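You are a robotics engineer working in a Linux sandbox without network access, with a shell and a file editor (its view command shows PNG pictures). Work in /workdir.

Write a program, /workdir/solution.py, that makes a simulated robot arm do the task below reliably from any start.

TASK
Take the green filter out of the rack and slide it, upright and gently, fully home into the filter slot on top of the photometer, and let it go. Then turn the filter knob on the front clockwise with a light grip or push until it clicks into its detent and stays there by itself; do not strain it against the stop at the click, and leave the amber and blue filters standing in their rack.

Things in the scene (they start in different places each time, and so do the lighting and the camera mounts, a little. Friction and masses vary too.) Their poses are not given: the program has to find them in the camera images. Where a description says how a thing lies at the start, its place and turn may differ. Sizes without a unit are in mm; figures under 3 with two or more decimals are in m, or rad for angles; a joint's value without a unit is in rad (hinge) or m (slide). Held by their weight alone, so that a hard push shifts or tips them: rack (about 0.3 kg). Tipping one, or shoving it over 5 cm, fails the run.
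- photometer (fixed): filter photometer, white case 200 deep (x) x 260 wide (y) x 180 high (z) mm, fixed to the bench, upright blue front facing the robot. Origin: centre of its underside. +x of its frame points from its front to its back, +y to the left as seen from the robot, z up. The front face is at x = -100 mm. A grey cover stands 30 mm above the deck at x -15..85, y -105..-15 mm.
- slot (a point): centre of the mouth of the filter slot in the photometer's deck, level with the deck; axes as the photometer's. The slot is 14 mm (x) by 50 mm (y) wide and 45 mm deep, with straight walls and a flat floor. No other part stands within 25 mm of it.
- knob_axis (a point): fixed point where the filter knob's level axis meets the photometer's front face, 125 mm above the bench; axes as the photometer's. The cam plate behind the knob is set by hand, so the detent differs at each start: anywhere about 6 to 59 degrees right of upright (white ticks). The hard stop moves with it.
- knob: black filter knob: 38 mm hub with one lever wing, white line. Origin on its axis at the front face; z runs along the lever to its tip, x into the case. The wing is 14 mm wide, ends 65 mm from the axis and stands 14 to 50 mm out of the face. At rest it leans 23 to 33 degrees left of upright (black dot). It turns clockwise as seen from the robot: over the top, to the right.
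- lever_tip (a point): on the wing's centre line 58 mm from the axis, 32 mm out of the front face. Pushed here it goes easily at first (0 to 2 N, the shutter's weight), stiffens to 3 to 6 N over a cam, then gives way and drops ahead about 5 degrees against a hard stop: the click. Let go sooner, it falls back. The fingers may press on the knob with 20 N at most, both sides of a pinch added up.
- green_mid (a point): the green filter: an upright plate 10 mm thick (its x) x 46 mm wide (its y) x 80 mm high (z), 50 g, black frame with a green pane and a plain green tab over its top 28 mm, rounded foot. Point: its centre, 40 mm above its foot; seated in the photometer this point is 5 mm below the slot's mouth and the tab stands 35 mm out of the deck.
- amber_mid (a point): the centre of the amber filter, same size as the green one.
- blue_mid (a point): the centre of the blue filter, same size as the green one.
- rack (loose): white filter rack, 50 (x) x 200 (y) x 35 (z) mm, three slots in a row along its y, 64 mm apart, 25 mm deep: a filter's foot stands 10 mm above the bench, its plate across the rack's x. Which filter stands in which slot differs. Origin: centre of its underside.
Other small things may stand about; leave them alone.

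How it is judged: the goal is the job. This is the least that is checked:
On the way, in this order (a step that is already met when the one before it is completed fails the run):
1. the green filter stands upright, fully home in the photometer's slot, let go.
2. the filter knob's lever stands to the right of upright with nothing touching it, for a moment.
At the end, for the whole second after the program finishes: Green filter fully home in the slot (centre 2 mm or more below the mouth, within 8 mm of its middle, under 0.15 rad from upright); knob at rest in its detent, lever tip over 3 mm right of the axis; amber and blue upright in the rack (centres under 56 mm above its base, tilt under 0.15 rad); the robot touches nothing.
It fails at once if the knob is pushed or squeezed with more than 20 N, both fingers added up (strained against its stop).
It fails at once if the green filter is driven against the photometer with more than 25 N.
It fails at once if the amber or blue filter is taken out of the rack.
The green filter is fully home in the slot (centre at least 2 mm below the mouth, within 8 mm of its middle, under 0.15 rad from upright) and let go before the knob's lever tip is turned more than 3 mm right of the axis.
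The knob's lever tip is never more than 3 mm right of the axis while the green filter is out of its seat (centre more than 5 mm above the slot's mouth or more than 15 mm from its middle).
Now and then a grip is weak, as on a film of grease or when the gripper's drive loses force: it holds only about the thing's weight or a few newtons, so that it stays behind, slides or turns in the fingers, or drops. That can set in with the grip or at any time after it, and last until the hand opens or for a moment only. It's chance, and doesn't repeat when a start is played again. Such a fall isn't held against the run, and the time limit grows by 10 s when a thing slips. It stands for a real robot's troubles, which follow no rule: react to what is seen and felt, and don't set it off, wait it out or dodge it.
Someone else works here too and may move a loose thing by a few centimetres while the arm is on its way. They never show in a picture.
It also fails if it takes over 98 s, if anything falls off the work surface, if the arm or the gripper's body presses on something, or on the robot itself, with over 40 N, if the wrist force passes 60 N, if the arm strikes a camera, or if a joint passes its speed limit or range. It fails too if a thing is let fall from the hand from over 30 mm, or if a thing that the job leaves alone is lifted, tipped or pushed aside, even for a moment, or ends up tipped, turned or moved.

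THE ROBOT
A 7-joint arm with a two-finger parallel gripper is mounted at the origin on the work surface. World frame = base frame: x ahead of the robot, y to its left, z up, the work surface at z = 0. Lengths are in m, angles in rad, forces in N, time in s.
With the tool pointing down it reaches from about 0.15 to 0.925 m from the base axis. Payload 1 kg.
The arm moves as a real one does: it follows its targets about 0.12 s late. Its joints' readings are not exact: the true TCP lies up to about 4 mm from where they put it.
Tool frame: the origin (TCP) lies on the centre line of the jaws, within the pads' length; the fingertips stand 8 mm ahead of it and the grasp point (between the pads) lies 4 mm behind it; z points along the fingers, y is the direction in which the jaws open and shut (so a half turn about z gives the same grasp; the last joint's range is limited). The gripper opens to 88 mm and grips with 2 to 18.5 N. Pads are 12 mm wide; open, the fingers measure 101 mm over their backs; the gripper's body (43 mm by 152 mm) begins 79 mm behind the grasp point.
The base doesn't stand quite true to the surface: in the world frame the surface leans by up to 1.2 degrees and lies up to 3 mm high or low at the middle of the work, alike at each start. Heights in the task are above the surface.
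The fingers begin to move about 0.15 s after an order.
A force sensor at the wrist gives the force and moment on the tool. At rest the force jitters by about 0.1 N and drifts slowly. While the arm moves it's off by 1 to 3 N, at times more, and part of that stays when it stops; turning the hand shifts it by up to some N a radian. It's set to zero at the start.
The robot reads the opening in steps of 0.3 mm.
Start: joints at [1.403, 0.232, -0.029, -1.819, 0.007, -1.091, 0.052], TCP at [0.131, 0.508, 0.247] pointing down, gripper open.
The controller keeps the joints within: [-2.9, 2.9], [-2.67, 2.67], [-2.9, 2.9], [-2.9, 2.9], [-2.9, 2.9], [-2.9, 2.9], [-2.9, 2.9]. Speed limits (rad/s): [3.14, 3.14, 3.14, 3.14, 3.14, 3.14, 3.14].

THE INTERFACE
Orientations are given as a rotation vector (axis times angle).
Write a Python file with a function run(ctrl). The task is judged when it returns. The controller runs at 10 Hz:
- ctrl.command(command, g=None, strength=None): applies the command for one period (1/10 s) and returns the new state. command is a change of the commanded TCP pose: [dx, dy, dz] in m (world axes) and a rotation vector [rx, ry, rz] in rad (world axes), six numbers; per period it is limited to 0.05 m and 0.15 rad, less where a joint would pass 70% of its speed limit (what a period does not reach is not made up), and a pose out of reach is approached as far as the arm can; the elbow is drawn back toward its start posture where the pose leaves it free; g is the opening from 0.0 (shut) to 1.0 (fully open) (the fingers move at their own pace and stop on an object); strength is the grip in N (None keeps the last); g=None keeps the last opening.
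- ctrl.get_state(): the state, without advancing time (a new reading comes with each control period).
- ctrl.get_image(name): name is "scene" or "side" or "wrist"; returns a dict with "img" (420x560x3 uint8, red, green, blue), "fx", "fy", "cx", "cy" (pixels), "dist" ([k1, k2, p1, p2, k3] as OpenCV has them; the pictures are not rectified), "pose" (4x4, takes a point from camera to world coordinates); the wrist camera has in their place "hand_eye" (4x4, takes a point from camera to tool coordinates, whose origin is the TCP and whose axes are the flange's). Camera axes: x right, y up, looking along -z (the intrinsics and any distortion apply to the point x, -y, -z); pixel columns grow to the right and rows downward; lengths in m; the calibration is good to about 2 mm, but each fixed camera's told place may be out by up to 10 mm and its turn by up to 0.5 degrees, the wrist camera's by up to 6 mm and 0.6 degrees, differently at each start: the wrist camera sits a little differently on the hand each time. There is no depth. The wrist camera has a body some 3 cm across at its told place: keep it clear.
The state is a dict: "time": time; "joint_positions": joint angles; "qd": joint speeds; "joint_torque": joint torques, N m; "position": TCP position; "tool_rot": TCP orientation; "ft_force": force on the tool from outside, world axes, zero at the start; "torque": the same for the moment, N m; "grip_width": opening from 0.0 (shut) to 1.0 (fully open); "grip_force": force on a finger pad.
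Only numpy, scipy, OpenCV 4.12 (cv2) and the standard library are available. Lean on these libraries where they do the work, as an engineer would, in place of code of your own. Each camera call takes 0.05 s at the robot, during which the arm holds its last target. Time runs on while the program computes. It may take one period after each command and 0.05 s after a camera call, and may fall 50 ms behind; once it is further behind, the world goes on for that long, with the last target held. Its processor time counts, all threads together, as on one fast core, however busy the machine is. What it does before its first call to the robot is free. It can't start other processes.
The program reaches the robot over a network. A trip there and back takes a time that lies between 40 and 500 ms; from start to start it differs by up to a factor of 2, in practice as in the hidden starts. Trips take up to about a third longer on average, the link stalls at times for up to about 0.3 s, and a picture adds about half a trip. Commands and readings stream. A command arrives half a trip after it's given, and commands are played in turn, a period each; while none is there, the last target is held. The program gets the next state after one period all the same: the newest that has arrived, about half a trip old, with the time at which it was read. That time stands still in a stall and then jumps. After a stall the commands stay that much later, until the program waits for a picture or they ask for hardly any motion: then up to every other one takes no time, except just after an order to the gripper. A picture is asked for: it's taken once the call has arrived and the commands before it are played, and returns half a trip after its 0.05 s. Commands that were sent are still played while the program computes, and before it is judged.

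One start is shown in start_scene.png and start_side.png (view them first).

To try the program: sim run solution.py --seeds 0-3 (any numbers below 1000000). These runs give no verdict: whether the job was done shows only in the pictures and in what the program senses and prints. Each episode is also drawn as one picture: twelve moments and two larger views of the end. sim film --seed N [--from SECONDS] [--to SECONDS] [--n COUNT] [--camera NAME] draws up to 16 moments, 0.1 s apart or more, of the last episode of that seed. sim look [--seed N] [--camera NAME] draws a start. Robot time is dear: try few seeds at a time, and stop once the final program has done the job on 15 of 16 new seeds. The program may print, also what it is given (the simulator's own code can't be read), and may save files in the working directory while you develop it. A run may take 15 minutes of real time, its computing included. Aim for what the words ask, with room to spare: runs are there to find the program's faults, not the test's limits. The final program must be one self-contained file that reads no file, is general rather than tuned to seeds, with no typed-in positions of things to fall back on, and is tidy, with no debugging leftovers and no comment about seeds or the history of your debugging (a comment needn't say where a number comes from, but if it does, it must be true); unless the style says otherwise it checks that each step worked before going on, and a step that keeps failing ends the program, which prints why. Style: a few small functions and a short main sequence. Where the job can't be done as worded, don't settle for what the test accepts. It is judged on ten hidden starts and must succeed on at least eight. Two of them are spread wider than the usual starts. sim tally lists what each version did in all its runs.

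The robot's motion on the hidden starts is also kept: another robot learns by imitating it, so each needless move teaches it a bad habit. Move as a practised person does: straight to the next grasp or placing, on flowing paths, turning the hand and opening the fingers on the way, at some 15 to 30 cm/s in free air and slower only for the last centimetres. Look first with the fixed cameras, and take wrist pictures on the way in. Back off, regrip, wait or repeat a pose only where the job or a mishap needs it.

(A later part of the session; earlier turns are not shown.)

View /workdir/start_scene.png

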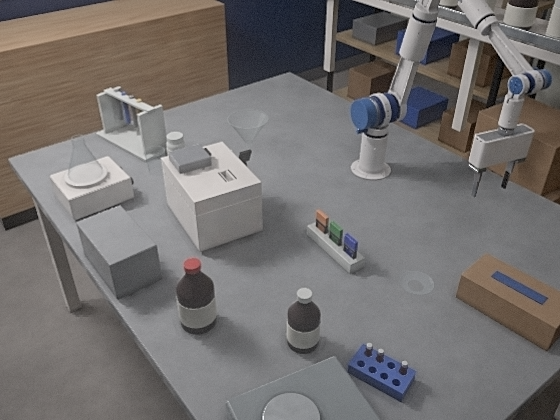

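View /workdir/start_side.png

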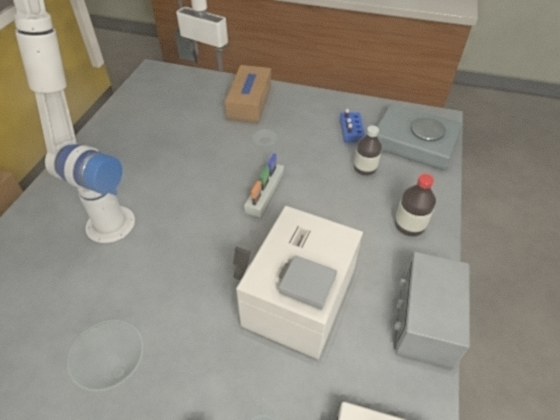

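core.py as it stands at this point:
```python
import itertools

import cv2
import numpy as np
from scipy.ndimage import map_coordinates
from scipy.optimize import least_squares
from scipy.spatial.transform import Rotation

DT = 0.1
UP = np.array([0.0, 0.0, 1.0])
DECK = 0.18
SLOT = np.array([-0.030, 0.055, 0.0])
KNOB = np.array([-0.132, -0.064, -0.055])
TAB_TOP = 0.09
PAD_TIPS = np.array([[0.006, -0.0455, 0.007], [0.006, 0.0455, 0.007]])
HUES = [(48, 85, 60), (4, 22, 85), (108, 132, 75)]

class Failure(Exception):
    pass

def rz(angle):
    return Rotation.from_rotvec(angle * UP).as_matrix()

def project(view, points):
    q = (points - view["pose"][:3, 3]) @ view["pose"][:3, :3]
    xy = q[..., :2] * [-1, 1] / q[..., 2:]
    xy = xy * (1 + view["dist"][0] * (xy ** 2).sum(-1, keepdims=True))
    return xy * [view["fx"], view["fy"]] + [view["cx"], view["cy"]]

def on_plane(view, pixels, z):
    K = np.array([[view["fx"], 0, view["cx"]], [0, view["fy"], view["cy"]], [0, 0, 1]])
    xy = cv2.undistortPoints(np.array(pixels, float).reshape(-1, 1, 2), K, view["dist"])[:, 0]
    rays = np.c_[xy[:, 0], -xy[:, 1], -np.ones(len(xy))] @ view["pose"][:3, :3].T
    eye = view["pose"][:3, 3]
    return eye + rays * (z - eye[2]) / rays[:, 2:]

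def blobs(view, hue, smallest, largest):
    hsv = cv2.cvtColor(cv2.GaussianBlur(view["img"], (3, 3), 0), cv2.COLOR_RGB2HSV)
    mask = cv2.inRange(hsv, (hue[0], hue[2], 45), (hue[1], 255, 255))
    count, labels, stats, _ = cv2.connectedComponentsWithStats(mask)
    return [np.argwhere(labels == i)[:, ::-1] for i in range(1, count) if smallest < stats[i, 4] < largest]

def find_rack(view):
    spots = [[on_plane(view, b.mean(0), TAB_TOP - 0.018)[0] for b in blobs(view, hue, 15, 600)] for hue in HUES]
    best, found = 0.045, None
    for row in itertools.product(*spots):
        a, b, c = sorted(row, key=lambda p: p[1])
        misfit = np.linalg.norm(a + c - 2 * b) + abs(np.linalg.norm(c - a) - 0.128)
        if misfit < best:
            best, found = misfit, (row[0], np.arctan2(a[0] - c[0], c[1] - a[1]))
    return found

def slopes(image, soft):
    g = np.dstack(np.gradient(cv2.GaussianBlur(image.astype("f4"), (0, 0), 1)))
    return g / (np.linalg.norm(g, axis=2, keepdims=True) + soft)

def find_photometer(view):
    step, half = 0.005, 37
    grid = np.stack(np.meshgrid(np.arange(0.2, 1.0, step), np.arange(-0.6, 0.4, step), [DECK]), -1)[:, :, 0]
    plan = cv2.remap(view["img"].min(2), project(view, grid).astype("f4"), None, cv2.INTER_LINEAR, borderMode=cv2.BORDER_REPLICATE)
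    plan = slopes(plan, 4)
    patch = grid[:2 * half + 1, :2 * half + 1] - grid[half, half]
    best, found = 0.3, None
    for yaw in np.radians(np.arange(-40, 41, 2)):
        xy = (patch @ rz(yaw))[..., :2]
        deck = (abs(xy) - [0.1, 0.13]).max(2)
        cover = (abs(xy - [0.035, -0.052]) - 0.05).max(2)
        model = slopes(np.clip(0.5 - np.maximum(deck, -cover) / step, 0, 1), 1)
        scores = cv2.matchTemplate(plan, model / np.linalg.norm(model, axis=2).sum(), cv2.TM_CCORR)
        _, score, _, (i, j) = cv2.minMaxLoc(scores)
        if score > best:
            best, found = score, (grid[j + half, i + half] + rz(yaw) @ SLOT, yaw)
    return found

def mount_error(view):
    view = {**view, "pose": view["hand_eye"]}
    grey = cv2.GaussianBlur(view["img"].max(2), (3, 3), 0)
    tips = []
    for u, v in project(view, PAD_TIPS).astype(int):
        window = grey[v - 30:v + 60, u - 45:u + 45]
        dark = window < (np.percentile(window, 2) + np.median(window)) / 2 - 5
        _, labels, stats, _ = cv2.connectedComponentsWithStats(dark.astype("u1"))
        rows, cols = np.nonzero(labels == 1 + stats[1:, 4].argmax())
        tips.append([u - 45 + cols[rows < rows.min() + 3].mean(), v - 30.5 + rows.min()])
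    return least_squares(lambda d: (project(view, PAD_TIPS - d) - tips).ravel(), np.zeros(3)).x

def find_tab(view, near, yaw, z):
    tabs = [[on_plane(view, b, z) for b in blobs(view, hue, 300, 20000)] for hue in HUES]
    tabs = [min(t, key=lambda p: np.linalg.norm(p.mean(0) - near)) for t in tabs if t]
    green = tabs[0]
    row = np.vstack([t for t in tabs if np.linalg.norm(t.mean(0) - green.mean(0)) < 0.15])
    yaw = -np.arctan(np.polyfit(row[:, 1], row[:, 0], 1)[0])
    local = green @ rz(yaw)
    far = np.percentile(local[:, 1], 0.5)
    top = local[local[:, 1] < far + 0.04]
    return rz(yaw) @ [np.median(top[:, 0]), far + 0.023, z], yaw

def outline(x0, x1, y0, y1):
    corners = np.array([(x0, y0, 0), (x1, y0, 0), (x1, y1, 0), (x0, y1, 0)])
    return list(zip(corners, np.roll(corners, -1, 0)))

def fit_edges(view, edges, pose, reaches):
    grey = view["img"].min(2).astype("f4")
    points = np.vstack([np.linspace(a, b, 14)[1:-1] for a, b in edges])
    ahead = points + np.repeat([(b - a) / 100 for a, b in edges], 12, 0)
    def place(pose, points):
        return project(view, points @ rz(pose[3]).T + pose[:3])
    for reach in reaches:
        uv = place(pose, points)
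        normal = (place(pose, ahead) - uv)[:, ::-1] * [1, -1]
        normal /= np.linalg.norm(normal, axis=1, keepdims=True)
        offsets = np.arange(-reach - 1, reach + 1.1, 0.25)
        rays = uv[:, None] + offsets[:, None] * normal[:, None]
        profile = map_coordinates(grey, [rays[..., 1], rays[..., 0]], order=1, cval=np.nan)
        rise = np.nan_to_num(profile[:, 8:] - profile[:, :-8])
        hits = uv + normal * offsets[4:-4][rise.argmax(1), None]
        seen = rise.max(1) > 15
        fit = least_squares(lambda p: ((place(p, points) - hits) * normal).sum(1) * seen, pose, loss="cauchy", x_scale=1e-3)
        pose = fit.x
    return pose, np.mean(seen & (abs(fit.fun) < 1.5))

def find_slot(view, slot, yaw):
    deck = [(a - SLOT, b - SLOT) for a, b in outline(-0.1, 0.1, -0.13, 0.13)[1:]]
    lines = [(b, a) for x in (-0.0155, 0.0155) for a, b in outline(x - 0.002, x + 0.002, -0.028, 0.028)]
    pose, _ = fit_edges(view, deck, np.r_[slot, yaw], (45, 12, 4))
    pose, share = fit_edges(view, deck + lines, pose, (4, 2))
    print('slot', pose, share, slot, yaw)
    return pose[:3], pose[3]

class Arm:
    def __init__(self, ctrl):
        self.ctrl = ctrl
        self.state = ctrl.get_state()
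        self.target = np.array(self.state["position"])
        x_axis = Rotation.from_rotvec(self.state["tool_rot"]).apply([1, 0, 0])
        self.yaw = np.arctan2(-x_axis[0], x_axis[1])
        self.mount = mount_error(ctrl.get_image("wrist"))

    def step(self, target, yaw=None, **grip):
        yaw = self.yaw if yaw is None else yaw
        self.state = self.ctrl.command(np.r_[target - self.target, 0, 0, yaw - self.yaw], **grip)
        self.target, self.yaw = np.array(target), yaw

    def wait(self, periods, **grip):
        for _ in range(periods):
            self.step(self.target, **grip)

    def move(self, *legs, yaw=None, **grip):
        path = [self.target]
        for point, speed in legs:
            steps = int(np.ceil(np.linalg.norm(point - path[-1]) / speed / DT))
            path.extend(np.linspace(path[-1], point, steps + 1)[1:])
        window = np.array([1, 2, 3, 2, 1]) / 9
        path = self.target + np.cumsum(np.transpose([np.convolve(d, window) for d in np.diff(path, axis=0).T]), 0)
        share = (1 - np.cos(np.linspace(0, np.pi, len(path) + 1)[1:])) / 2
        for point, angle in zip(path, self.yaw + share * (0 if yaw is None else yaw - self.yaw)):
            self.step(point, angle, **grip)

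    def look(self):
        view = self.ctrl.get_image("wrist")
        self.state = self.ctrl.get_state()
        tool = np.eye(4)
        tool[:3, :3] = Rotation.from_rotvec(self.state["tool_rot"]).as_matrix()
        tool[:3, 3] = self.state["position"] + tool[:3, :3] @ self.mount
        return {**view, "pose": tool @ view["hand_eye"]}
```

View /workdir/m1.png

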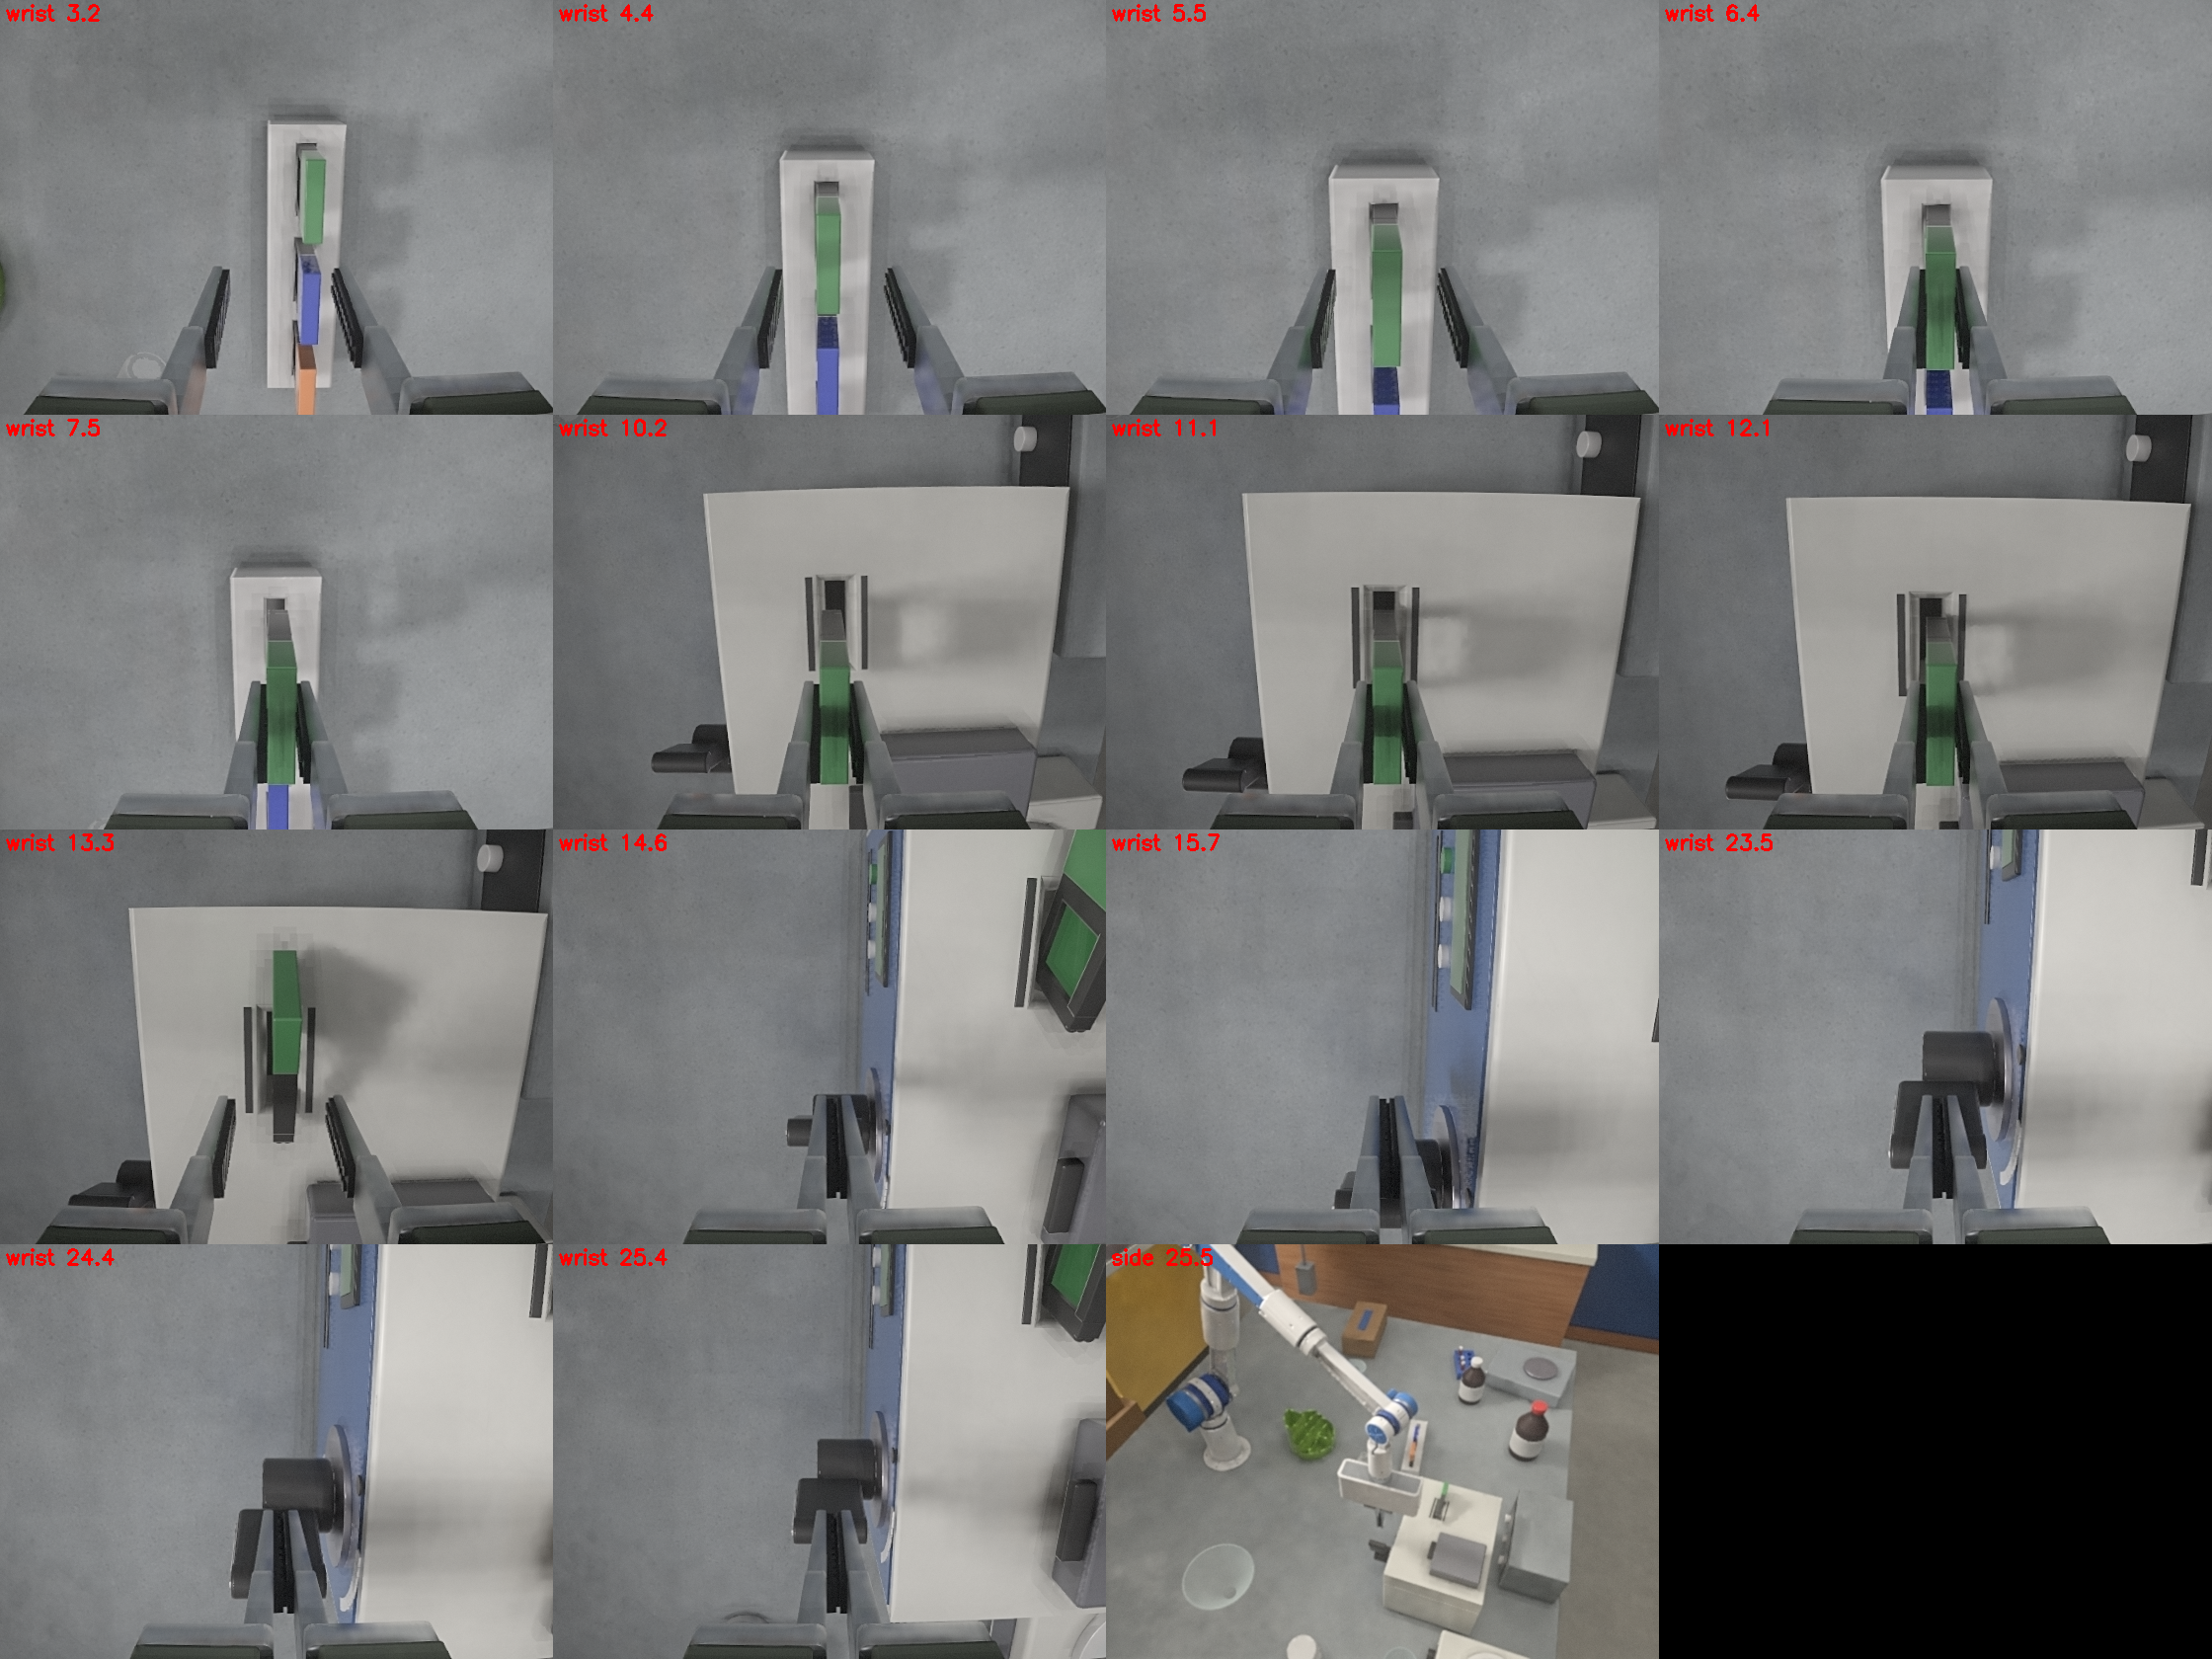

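```bash
cd /workdir; cp d/r741870.pk d/e2.pk; cat > an.py <<'E'
from core import *
import pickle
np.set_printoptions(precision=4,suppress=True,linewidth=150)
def load(f):
    d=pickle.load(open(f,'rb')); m=mount_error(d['pics'][0])
    for v in d['pics']:
        if 'hand_eye' in v:
            T=np.eye(4); T[:3,:3]=Rotation.from_rotvec(v['st']['tool_rot']).as_matrix(); T[:3,3]=v['st']['position']+T[:3,:3]@m
            v['pose']=T@v['hand_eye']
    return d
def z(im,x,y,w,h,k): return cv2.resize(im[y:y+h,x:x+w],None,fx=k,fy=k,interpolation=cv2.INTER_CUBIC)
E
python3 -c "
from an import *
d=load('d/e2.pk');P=d['pics']
cv2.imwrite('m1.png',np.hstack([z(P[i]['img'],245,160,80,220,4) for i in (4,7,8,9,10)]+[z(P[12]['img'],470,0,90,220,4)])[...,::-1])
for i,rows in ((3,(161,247)),(4,(218,318)),(6,(254,372)),(9,(256,374))):
  v=P[i]; print(v['st']['position'],v['st']['tool_rot'])
  for zz in (.08,.085,.09): print(on_plane(v,[[285,r] for r in rows],zz+(.1728 if i==9 else 0))[:,1])
v=P[8]
deck = [(a - SLOT, b - SLOT) for a, b in outline(-0.1, 0.1, -0.13, 0.13)[1:]]
print(P[9]['img'][180:380:2,285].tolist())
"
```

View /workdir/m1.png

```text
[0.512  0.2301 0.1609] [ 2.0677  2.3649 -0.0002]
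[0.2652 0.2176]
[0.266  0.2195]
[0.2669 0.2215]
[0.5283 0.2481 0.111 ] [2.0786 2.3552 0.001 ]
[0.2678 0.2205]
[0.2693 0.2234]
[0.2709 0.2263]
[0.5262 0.2499 0.076 ] [-2.0839 -2.3509  0.0004]
[0.2676 0.2194]
[0.2697 0.2232]
[0.2717 0.2269]
[ 0.6651 -0.115   0.2495] [-2.2314 -2.211   0.0001]
[-0.0982 -0.1473]
[-0.0962 -0.1435]
[-0.0941 -0.1396]
[[33, 32, 30], [35, 34, 32], [39, 38, 37], [36, 35, 34], [37, 36, 35], [35, 35, 34], [35, 34, 33], [39, 39, 37], [38, 37, 36], [59, 58, 57], [57, 56, 54], [60, 59, 57], [61, 60, 58], [67, 66, 64], [65, 64, 62], [68, 68, 65], [70, 69, 66], [69, 68, 65], [74, 73, 70], [73, 73, 70], [74, 73, 70], [69, 68, 66], [80, 79, 77], [79, 80, 76], [94, 97, 91], [86, 93, 83], [82, 92, 80], [83, 94, 81], [82, 93, 80], [79, 90, 77], [83, 94, 81], [79, 90, 77], [80, 92, 79], [81, 92, 79], [78, 90, 76], [76, 87, 74], [75, 88, 74], [69, 88, 69], [73, 100, 74], [79, 113, 82], [79, 115, 82], [74, 110, 78], [75, 111, 78], [73, 109, 77], [75, 111, 78], [72, 108, 75], [78, 114, 81], [74, 110, 77], [72, 109, 76], [73, 109, 76], [72, 108, 75], [75, 111, 78], [72, 108, 76], [73, 108, 76], [68, 102, 71], [65, 98, 68], [63, 92, 66], [56, 82, 58], [46, 68, 48], [36, 55, 38], [37, 54, 39], [39, 53, 40], [32, 45, 33], [39, 51, 39], [37, 49, 38], [34, 46, 34], [35, 47, 36], [32, 45, 33], [27, 40, 28], [34, 48, 35], [38, 52, 39], [37, 53, 39], [30, 49, 32], [49, 74, 52], [58, 87, 61], [57, 88, 60], [53, 85, 56], [57, 89, 60], [57, 89, 60], [59, 93, 63], [61, 95, 65], [61, 95, 65], [61, 96, 65], [68, 103, 71], [65, 100, 68], [66, 102, 70], [67, 104, 71], [66, 103, 70], [70, 107, 74], [71, 109, 75], [70, 108, 74], [69, 107, 73], [68, 105, 71], [70, 108, 74], [72, 110, 76], [72, 109, 75], [69, 99, 71], [117, 132, 115], [144, 146, 139], [144, 143, 138]]
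```

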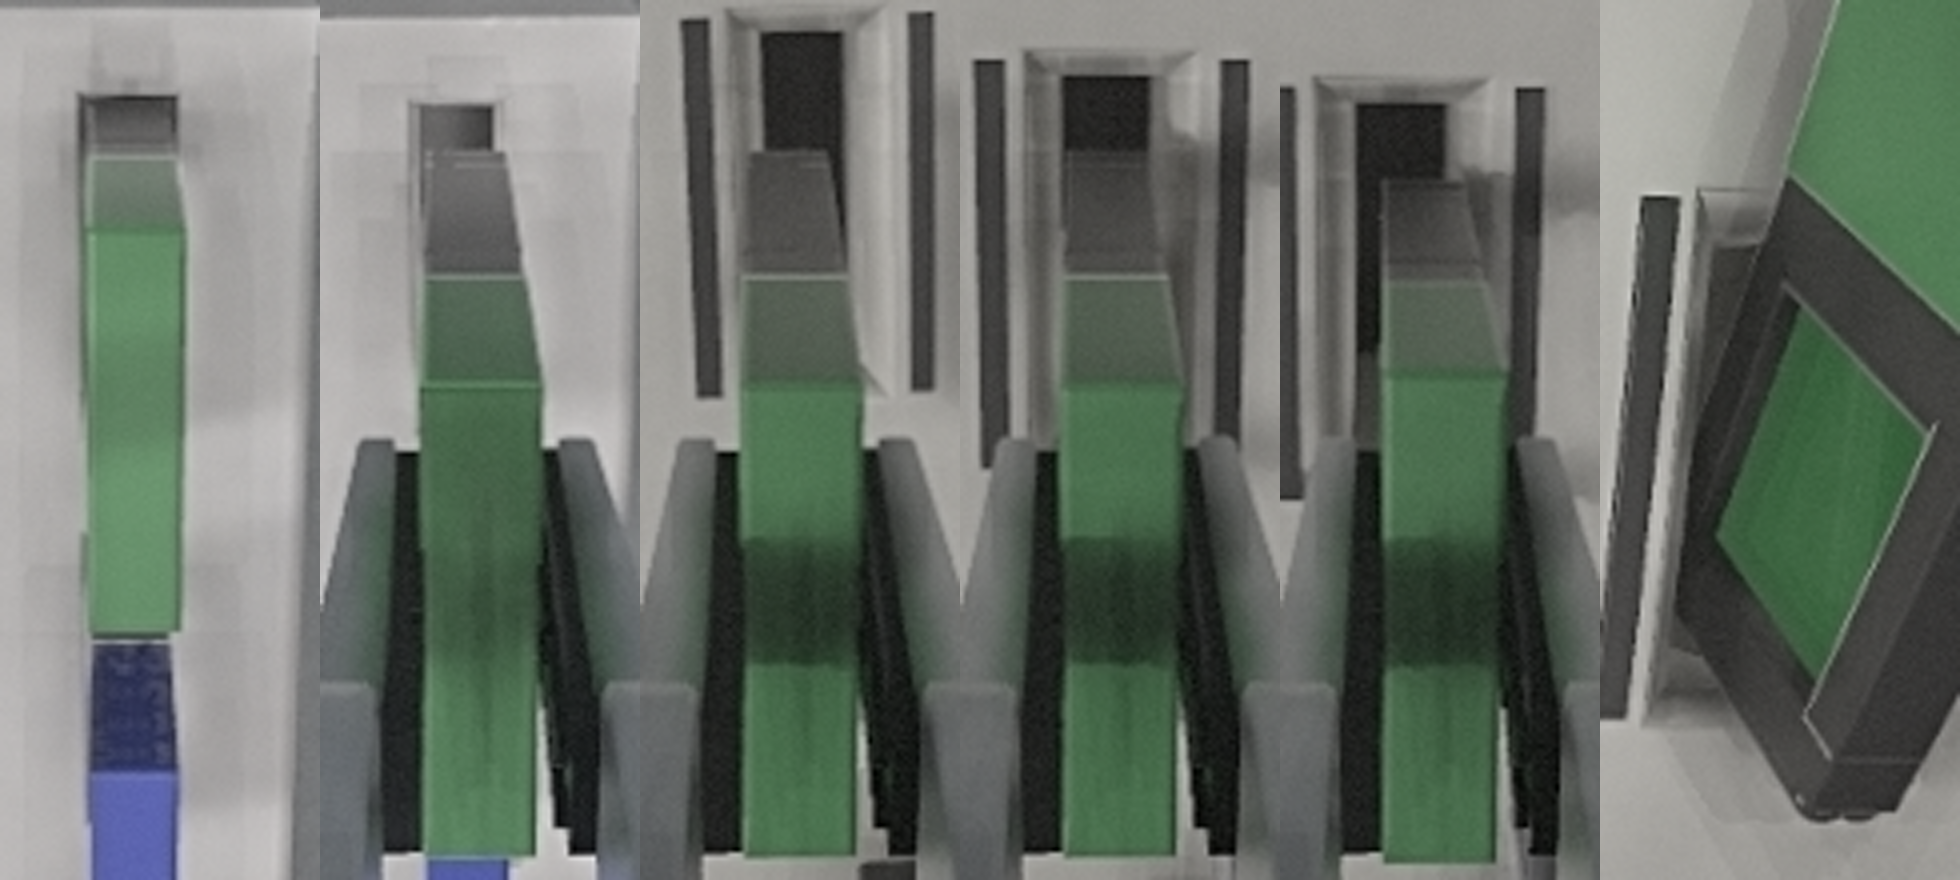

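```bash
cd /workdir; cat > t.py <<'E'
from an import *
import time
def find_in_hand(view):
    # tool frame
    img = view["img"].astype("f4")
    green = (img[..., 1] - (img[..., 0] + img[..., 2]) / 2) / (img[..., 1] + 20)
    step = cv2.Sobel(cv2.blur(green, (11, 1)), -1, 0, 1)
    step = np.sign(step)*np.sqrt(abs(step))
    x, z, lean = np.meshgrid(np.arange(-.012,.012,.0003), np.arange(-.036,.004,.0004), np.radians(np.arange(-16,16.1,.5)))
    score = 0
    for across, down, sign in ((.023,.028,1),(.023,0,1),(-.023,0,-1)):
        p = np.stack([x+across*np.cos(lean)+down*np.sin(lean), 0*x, z-across*np.sin(lean)+down*np.cos(lean)],-1)
        uv = project(view['hand'], p)
        score = score + sign*map_coordinates(step,[uv[...,1],uv[...,0]],order=1)
    i=score.argmax()
    return x.flat[i]*1e3,z.flat[i]*1e3,np.degrees(lean.flat[i]),score.max()
d=load('d/e2.pk');P=d['pics'];m=mount_error(P[0])
for i in (5,6,7,8,9,10):
    v=P[i];T=v['hand_eye'].copy();T[:3,3]+=m;v['hand']={**v,'pose':T}
    t=time.process_time();print(find_in_hand(v),time.process_time()-t)
for i in (8,9,10,11): find_slot(P[i],np.array([.662,-.119,.18]),-.03)
E
python3 t.py
```

```text
(np.float64(-2.400000000000003), np.float64(-11.200000000000147), np.float64(-1.0), np.float32(1.6657362)) 0.4898858770000001
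(np.float64(-2.700000000000003), np.float64(-12.40000000000014), np.float64(-1.5000000000000002), np.float32(1.8132725)) 0.38610717399999994
(np.float64(-3.3000000000000025), np.float64(-10.80000000000015), np.float64(-1.0), np.float32(1.8048917)) 0.3956510019999997
(np.float64(-3.0000000000000027), np.float64(-10.400000000000151), np.float64(-2.5), np.float32(1.6362493)) 0.3751345419999996
(np.float64(-3.0000000000000027), np.float64(-10.400000000000151), np.float64(-2.5), np.float32(1.6707263)) 0.36389450499999976
(np.float64(-2.1000000000000028), np.float64(-11.200000000000147), np.float64(-5.5), np.float32(1.6265683)) 0.3964073880000001
slot [ 0.6651 -0.1151  0.1788 -0.0087] 0.9545454545454546 [ 0.662 -0.119  0.18 ] -0.03
slot [ 0.6652 -0.1129  0.1784 -0.0074] 0.803030303030303 [ 0.662 -0.119  0.18 ] -0.03
slot [ 0.6651 -0.113   0.1796 -0.0085] 0.803030303030303 [ 0.662 -0.119  0.18 ] -0.03
slot [ 0.665  -0.1131  0.1795 -0.0099] 0.8939393939393939 [ 0.662 -0.119  0.18 ] -0.03
```

```bash
cd /workdir; python3 - <<'E'
s=open('core.py').read()
s=s[:s.index('class Arm')]
s=s.replace("    print('slot', pose, share, slot, yaw)\n    return pose[:3], pose[3]","""    print('slot', pose, share, slot, yaw)  # DBG
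    if share < 0.6:
        raise Failure("the wrist camera cannot make out the slot")
    return pose[:3], pose[3]""")
s+='''
def find_hold(view):
    image = view["img"].astype("f4")
    green = (image[..., 1] - (image[..., 0] + image[..., 2]) / 2) / (image[..., 1] + 20)
    tint, shade = (cv2.Sobel(cv2.GaussianBlur(c, (9, 5), 3, sigmaY=1), -1, 0, 1) for c in (green, -image[..., 1] / 500))
    edges = [(0.023, 0.075, shade), (0.023, 0.028, tint), (0.023, 0, tint), (-0.023, 0, -tint)]
    hand = {**view, "pose": view["hand_eye"]}
    best = np.array([0, -0.018, 0])
    for span in (np.array([0.014, 0.024, 0.3]), np.array([0.002, 0.004, 0.04])):
        x, z, lean = np.array(np.meshgrid(*np.linspace(best - span, best + span, 31).T)).reshape(3, -1)
        score = 0
        for out, down, edge in edges:
            u, v = project(hand, np.c_[x + out * np.cos(lean) + down * np.sin(lean), 0 * x,
                                       z - out * np.sin(lean) + down * np.cos(lean)]).T
            score = score + np.sqrt(map_coordinates(edge, [v, u], order=1).clip(0))
        best = np.array([x, z, lean])[:, score.argmax()]
    x, z, lean = best
    print('hold', best * [1e3, 1e3, 57.3], score.max())  # DBG
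    return np.array([x + 0.08 * np.sin(lean), 0, z + 0.08 * np.cos(lean)]), lean


def lever_angle(view, hub, yaw):
    angles = np.radians(np.arange(-35, 71))
    out, radius, angle = np.meshgrid([-0.012, -0.006, 0, 0.006], np.linspace(0.03, 0.06, 7), angles)
    wing = np.stack([out, -radius * np.sin(angle), radius * np.cos(angle)], -1) @ rz(yaw).T + hub
    u, v = project(view, wing).T
    shade = map_coordinates(view["img"].max(2), [v, u], order=1, cval=255).mean((1, 2))
    print('lever', np.degrees(angles[shade.argmin()]), shade[::5].round())  # DBG
    return angles[shade.argmin()]


def pointing_down(yaw, lean=0.0):
    return Rotation.from_euler("ZXY", [yaw + np.pi / 2, np.pi, -lean])


class Arm:
    def __init__(self, ctrl):
        self.ctrl = ctrl
        self.state = ctrl.get_state()
        self.fresh = True
        self.target = np.array(self.state["position"])
        self.turn = Rotation.from_rotvec(self.state["tool_rot"])
        self.mount = mount_error(ctrl.get_image("wrist"))

    def step(self, target, turn=None, **grip):
        turn = self.turn if turn is None else turn
        state = self.ctrl.command(np.r_[target - self.target, (turn * self.turn.inv()).as_rotvec()], **grip)
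        self.fresh = state["time"] > self.state["time"]
        self.state, self.target, self.turn = state, np.array(target), turn

    def move(self, *legs, turn=None):
        path, openings = [self.target], [None, None]
        for point, speed, *opening in legs:
            steps = int(np.linalg.norm(point - path[-1]) / speed / DT) + 1
            path.extend(np.linspace(path[-1], point, steps + 1)[1:])
            openings += (opening or [None]) * steps
        strides = [np.convolve(d, np.array([1, 2, 3, 2, 1]) / 9) for d in np.diff(path, axis=0).T]
        path = self.target + np.cumsum(strides, axis=1).T
        start = self.turn
        swing = np.zeros(3) if turn is None else (turn * start.inv()).as_rotvec()
        for i, (point, opening) in enumerate(itertools.zip_longest(path, openings), 1):
            share = (1 - np.cos(np.pi * i / len(path))) / 2
            self.step(point, Rotation.from_rotvec(share * swing) * start, g=opening)

    def grip(self, opening):
        widths = []
        while len(widths) < 4 or abs(widths[-1] - widths[-2]) > 0.02:
            self.step(self.target, g=opening, strength=GRIP)
            if self.fresh:
                widths.append(self.state["grip_width"])

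    def holding(self):
        return 0.007 < self.state["grip_width"] * 0.088 < 0.014

    def look(self):
        self.step(self.target)
        view = self.ctrl.get_image("wrist")
        self.state = self.ctrl.get_state()
        tool, hand_eye = np.eye(4), np.array(view["hand_eye"])
        tool[:3, :3] = Rotation.from_rotvec(self.state["tool_rot"]).as_matrix()
        tool[:3, 3] = self.state["position"]
        hand_eye[:3, 3] += self.mount
        return {**view, "hand_eye": hand_eye, "tool": tool, "pose": tool @ hand_eye}


def pick_filter(arm, tab, yaw):
    arm.move((np.r_[tab[:2], TAB_TOP + 0.07], 0.26, 0.45), turn=pointing_down(yaw))
    tab, yaw = find_tab(arm.look(), tab, yaw, TAB_TOP)
    for _ in range(3):
        arm.move((tab + 0.025 * UP, 0.15), turn=pointing_down(yaw))
        tab, yaw = find_tab(arm.look(), tab, yaw, TAB_TOP)
        print('tab', tab, yaw, tab - arm.target)  # DBG
        if np.linalg.norm((tab - arm.target)[:2]) < 0.008:
            break
    arm.move((tab - 0.016 * UP, 0.1), turn=pointing_down(yaw))
    arm.grip(0.0)


def slide_down(arm, depth):
    zero, top = arm.state["ft_force"], arm.target[2] + depth
    while top - arm.target[2] < 0.048:
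        force = arm.state["ft_force"] - zero
        if force[2] > 2.5:
            break
        speed = np.interp(top - arm.target[2], [0.002, 0.008, 0.034, 0.041], [0.015, 0.05, 0.05, 0.012])
        give = 0.0002 * (force - force.clip(-1, 1)) * [1, 1, 0]
        arm.step(arm.target + arm.fresh * (give - speed * DT * UP))


def insert_filter(arm, slot, yaw):
    viewpoint = slot + rz(yaw) @ [-0.028, 0.01, 0.095]
    arm.move((arm.target + 0.1 * UP, 0.18), (slot + rz(yaw) @ [-0.03, 0.125, 0.1], 0.26), (viewpoint, 0.18),
             turn=pointing_down(yaw))
    for nudge in ([0, 0, 0], [0.002, 0.002, 0], [-0.002, -0.002, 0]):
        view = arm.look()
        if not arm.holding():
            raise Failure("lost")
        slot, yaw = find_slot(view, slot, yaw)
        foot, lean = find_hold(view)
        turn = pointing_down(yaw, lean)
        entry = slot + rz(yaw) @ nudge - turn.apply(foot)
        arm.move((entry + 0.012 * UP, 0.12), (entry + 0.004 * UP, 0.04), turn=turn)
        slide_down(arm, -0.004)
        view = arm.look()
        depth = slot[2] - (view["tool"] @ np.r_[find_hold(view)[0], 1])[2]
        print('depth', depth, entry - arm.state["position"], arm.state["ft_force"])  # DBG
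        if depth > 0.038:
            arm.grip(0.3)
            return slot, yaw
        arm.move((entry + 0.02 * UP, 0.1), (viewpoint, 0.12))
    raise Failure("the filter will not go into the slot")


def pushing_point(hub, yaw, angle):
    sin, cos = np.sin(angle), np.cos(angle)
    side = 0.007 - 0.058 * sin if angle < 0 else 0.007 * cos - 0.052 * sin
    return hub + rz(yaw) @ [0, side + 0.006, 0.052 * cos + 0.007 * sin + 0.008]


def push_to_click(arm, hub, yaw, angle):
    zero, peak = arm.state["ft_force"], 0.0
    while angle < np.radians(70):
        push = 2 * arm.state["grip_force"]
        peak = max(peak, push)
        if peak > 2.6 and push < 0.5 * peak or np.linalg.norm(arm.state["ft_force"] - zero) > 13:
            break
        angle += arm.fresh * np.radians(np.interp(push, [1.5, 3], [22, 10])) * DT
        arm.step(pushing_point(hub, yaw, angle))
    print('click', np.degrees(angle), peak)  # DBG
    return angle


def turn_knob(arm, slot, yaw):
    hub, first = slot + rz(yaw) @ (KNOB - SLOT), np.radians(-42)
    start = pushing_point(hub, yaw, first)
    legs = [(np.r_[arm.target[:2], slot[2] + 0.068], 0.15)]
    for _ in range(3):
        arm.move(*legs, (start + 0.055 * UP, 0.22), (start, 0.12, 0.0), turn=pointing_down(yaw))
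        angle = push_to_click(arm, hub, yaw, first)
        arm.move((pushing_point(hub, yaw, angle - 0.25), 0.1), (hub + rz(yaw) @ [-0.045, -0.01, 0.1], 0.15))
        if lever_angle(arm.look(), hub, yaw) > 0:
            return
        legs = []
    raise Failure("the knob does not stay in its detent")


def run(ctrl):
    arm = Arm(ctrl)
    print('mount', arm.mount)  # DBG
    slot, yaw = find_photometer(ctrl.get_image("side"))
    pick_filter(arm, *find_rack(ctrl.get_image("scene")))
    turn_knob(arm, *insert_filter(arm, slot, yaw))
'''
s=s.replace("DT = 0.1\n","DT = 0.1\nGRIP = 12.0\n")
open('core.py','w').write(s)
E
cat > go.sh <<'E'
cat core.py wrap.py > dev.py; sim run dev.py --seeds $1 | tee o.txt
python3 - <<'P'
import re,os
t=open('o.txt').read()
for s,f in re.findall(r'seed (\d+): .*?(d/r\d+\.pk)',t,re.S): os.rename(f,'d/s%s.pk'%s)
P
E
python3 -c "
from core import *
print(pointing_down(0,.1).apply([[1,0,0],[0,1,0],[np.sin(.1),0,np.cos(.1)]]).round(3))" ; bash go.sh 0-3
```

```text
[[ 0.     0.995 -0.1  ]
 [ 1.    -0.     0.   ]
 [ 0.    -0.    -1.   ]]
seed 0: stopped at 8.77 s: the program stopped with an error, or used up its computing time (8.77 s, 0.17 s of it while the program computed)
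  peaks (forces smoothed over 0.04 s; joint_speed as a share of its limit): {'wrist_N': 3.1, 'joint_speed': 0.24}
  printed:
    Traceback (most recent call last):
      File "/workdir/dev.py", line 318, in run
        try: _run(r)
             ~~~~^^^
      File "/workdir/dev.py", line 304, in run
        turn_knob(arm, *insert_filter(arm, slot, yaw))
                        ~~~~~~~~~~~~~^^^^^^^^^^^^^^^^
      File "/workdir/dev.py", line 250, in insert_filter
        slot, yaw = find_slot(view, slot, yaw)
                    ~~~~~~~~~^^^^^^^^^^^^^^^^^
      File "/workdir/dev.py", line 130, in find_slot
        raise Failure("the wrist camera cannot make out the slot")
    program.Failure: the wrist camera cannot make out the slot
    mount [ 0.0024 -0.0021  0.0041]
    tab [0.5575 0.2816 0.09  ] 0.11798260597365054 [ 0.0004  0.0007 -0.025 ]
    slot [ 0.6564 -0.0159  0.1769  0.0848] 0.5454545454545454 [ 0.6494 -0.0234  0.18  ] 0.10471975511965978
    d/r991784.pk
seed 1: ran (20.48 s, 0.16 s of it while the program computed)
  peaks (forces smoothed over 0.04 s; joint_speed as a share of its limit): {'wrist_N': 8.18, 'joint_speed': 0.19}
  printed:
    mount [0.0016 0.0037 0.0029]
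    tab [0.4852 0.2315 0.09  ] -0.14793743209121907 [-0.0006 -0.0002 -0.025 ]
    slot [ 0.6628 -0.0623  0.18   -0.1011] 0.9393939393939394 [ 0.6609 -0.0722  0.18  ] -0.10471975511965978
    hold [ -1.2    -14.8     -0.5348] 2.0752347
    hold [  1.0667 -14.8     -8.022 ] 1.9887717
    depth 0.044156207057618635 [-0.0017  0.0002  0.0449] [-1.0302  0.525   7.6952]
    click 20.836165013161388 5.602054831797432
    lever 1.0 [101.  78.  77.  85.  86.  73.  61.  59.  60.  60.  60.  61.  65.  65.  67.  75.  75.  78.  86.  87.  88.  82.]
    d/r969649.pk
seed 2: stopped at 8.72 s: the program stopped with an error, or used up its computing time (8.72 s, 0.13 s of it while the program computed)
  peaks (forces smoothed over 0.04 s; joint_speed as a share of its limit): {'wrist_N': 3.44, 'joint_speed': 0.21}
  printed:
    Traceback (most recent call last):
      File "/workdir/dev.py", line 318, in run
        try: _run(r)
             ~~~~^^^
      File "/workdir/dev.py", line 304, in run
        turn_knob(arm, *insert_filter(arm, slot, yaw))
                        ~~~~~~~~~~~~~^^^^^^^^^^^^^^^^
      File "/workdir/dev.py", line 250, in insert_filter
        slot, yaw = find_slot(view, slot, yaw)
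                    ~~~~~~~~~^^^^^^^^^^^^^^^^^
      File "/workdir/dev.py", line 130, in find_slot
        raise Failure("the wrist camera cannot make out the slot")
    program.Failure: the wrist camera cannot make out the slot
    mount [ 0.0038 -0.0011  0.0009]
    tab [0.5192 0.3215 0.09  ] -0.06461008895202151 [-0.0002  0.0007 -0.025 ]
    slot [ 0.6366  0.0079  0.1794 -0.1348] 0.4166666666666667 [0.6429 0.0036 0.18  ] -0.13962634015954636
    d/r722827.pk
seed 3: stopped at 42.73 s: the program stopped with an error, or used up its computing time (42.73 s, 0.25 s of it while the program computed)
  peaks (forces smoothed over 0.04 s; joint_speed as a share of its limit): {'wrist_N': 24.89, 'joint_speed': 0.21}
  printed:
    Traceback (most recent call last):
      File "/workdir/dev.py", line 318, in run
        try: _run(r)
             ~~~~^^^
      File "/workdir/dev.py", line 304, in run
        turn_knob(arm, *insert_filter(arm, slot, yaw))
        ~~~~~~~~~^^^^^^^^^^^^^^^^^^^^^^^^^^^^^^^^^^^^^
      File "/workdir/dev.py", line 296, in turn_knob
        raise Failure("the knob does not stay in its detent")
    program.Failure: the knob does not stay in its detent
    mount [-0.0011 -0.0002  0.0047]
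    tab [0.4469 0.3914 0.09  ] -0.10095266767787263 [ 0.      0.0006 -0.025 ]
    slot [ 0.5103 -0.0907  0.181   0.02  ] 0.7348484848484849 [ 0.5131 -0.0961  0.18  ] 0.03490658503988659
    hold [ -2.6667 -12.6667   0.    ] 2.0739298
    hold [ 11.4667 -25.2    -13.4464] 2.1190403
    depth 0.030984583952908762 [-0.0014  0.0002  0.0457] [-2.6342  0.9076  9.4227]
    slot [ 0.5095 -0.0914  0.1809  0.0161] 0.696969696969697 [ 0.5103 -0.0907  0.181 ] 0.02004027614729659
    hold [ -2.6667 -12.9333   0.0764] 2.0723095
    hold [ 11.7333 -25.2    -14.7452] 1.9214375
    depth 0.030436508625703518 [-0.0009  0.0001  0.0453] [-4.1526  1.1759 11.1821]
    slot [ 0.5095 -0.0908  0.1812  0.0183] 0.6818181818181818 [ 0.5095 -0.0914  0.1809] 0.01612613618614833
    hold [ -2.9333 -12.4      0.1528] 2.0977018
    hold [ -2.1333 -11.8667  -3.9728] 2.056059
    depth 0.046486734703630656 [-0.0013  0.0002  0.0462] [-2.6144  0.6329  9.3564]
    click 33.260353392907945 5.233170363280806
    lever -4.0 [ 65.  62.  72.  95.  77.  70.  51.  56.  65.  78.  85.  89.  91.  87. 101.  86.  97.  95.  83.  78.  76.  78.]
    click 45.800000000000026 15.992648999963421
    lever -4.0 [ 66.  61.  74.  96.  77.  70.  49.  55.  65.  79.  85.  89.  92.  87. 100.  87.  98.  95.  83.  77.  75.  77.]
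    click 47.00000000000003 17.78161441819975
    lever -4.0 [ 66.  61.  74.  96.  77.  69.  49.  55.  66.  79.  85.  89.  92.  88. 100.  88.  98.  94.  83.  77.  75.  76.]
    d/r939220.pk
seed 0 drawn, picture: /workdir/pics/film_12_0.png
seed 1 drawn, picture: /workdir/pics/film_12_1.png
seed 2 drawn, picture: /workdir/pics/film_12_2.png
seed 3 drawn, picture: /workdir/pics/film_12_3.png
4 run
```

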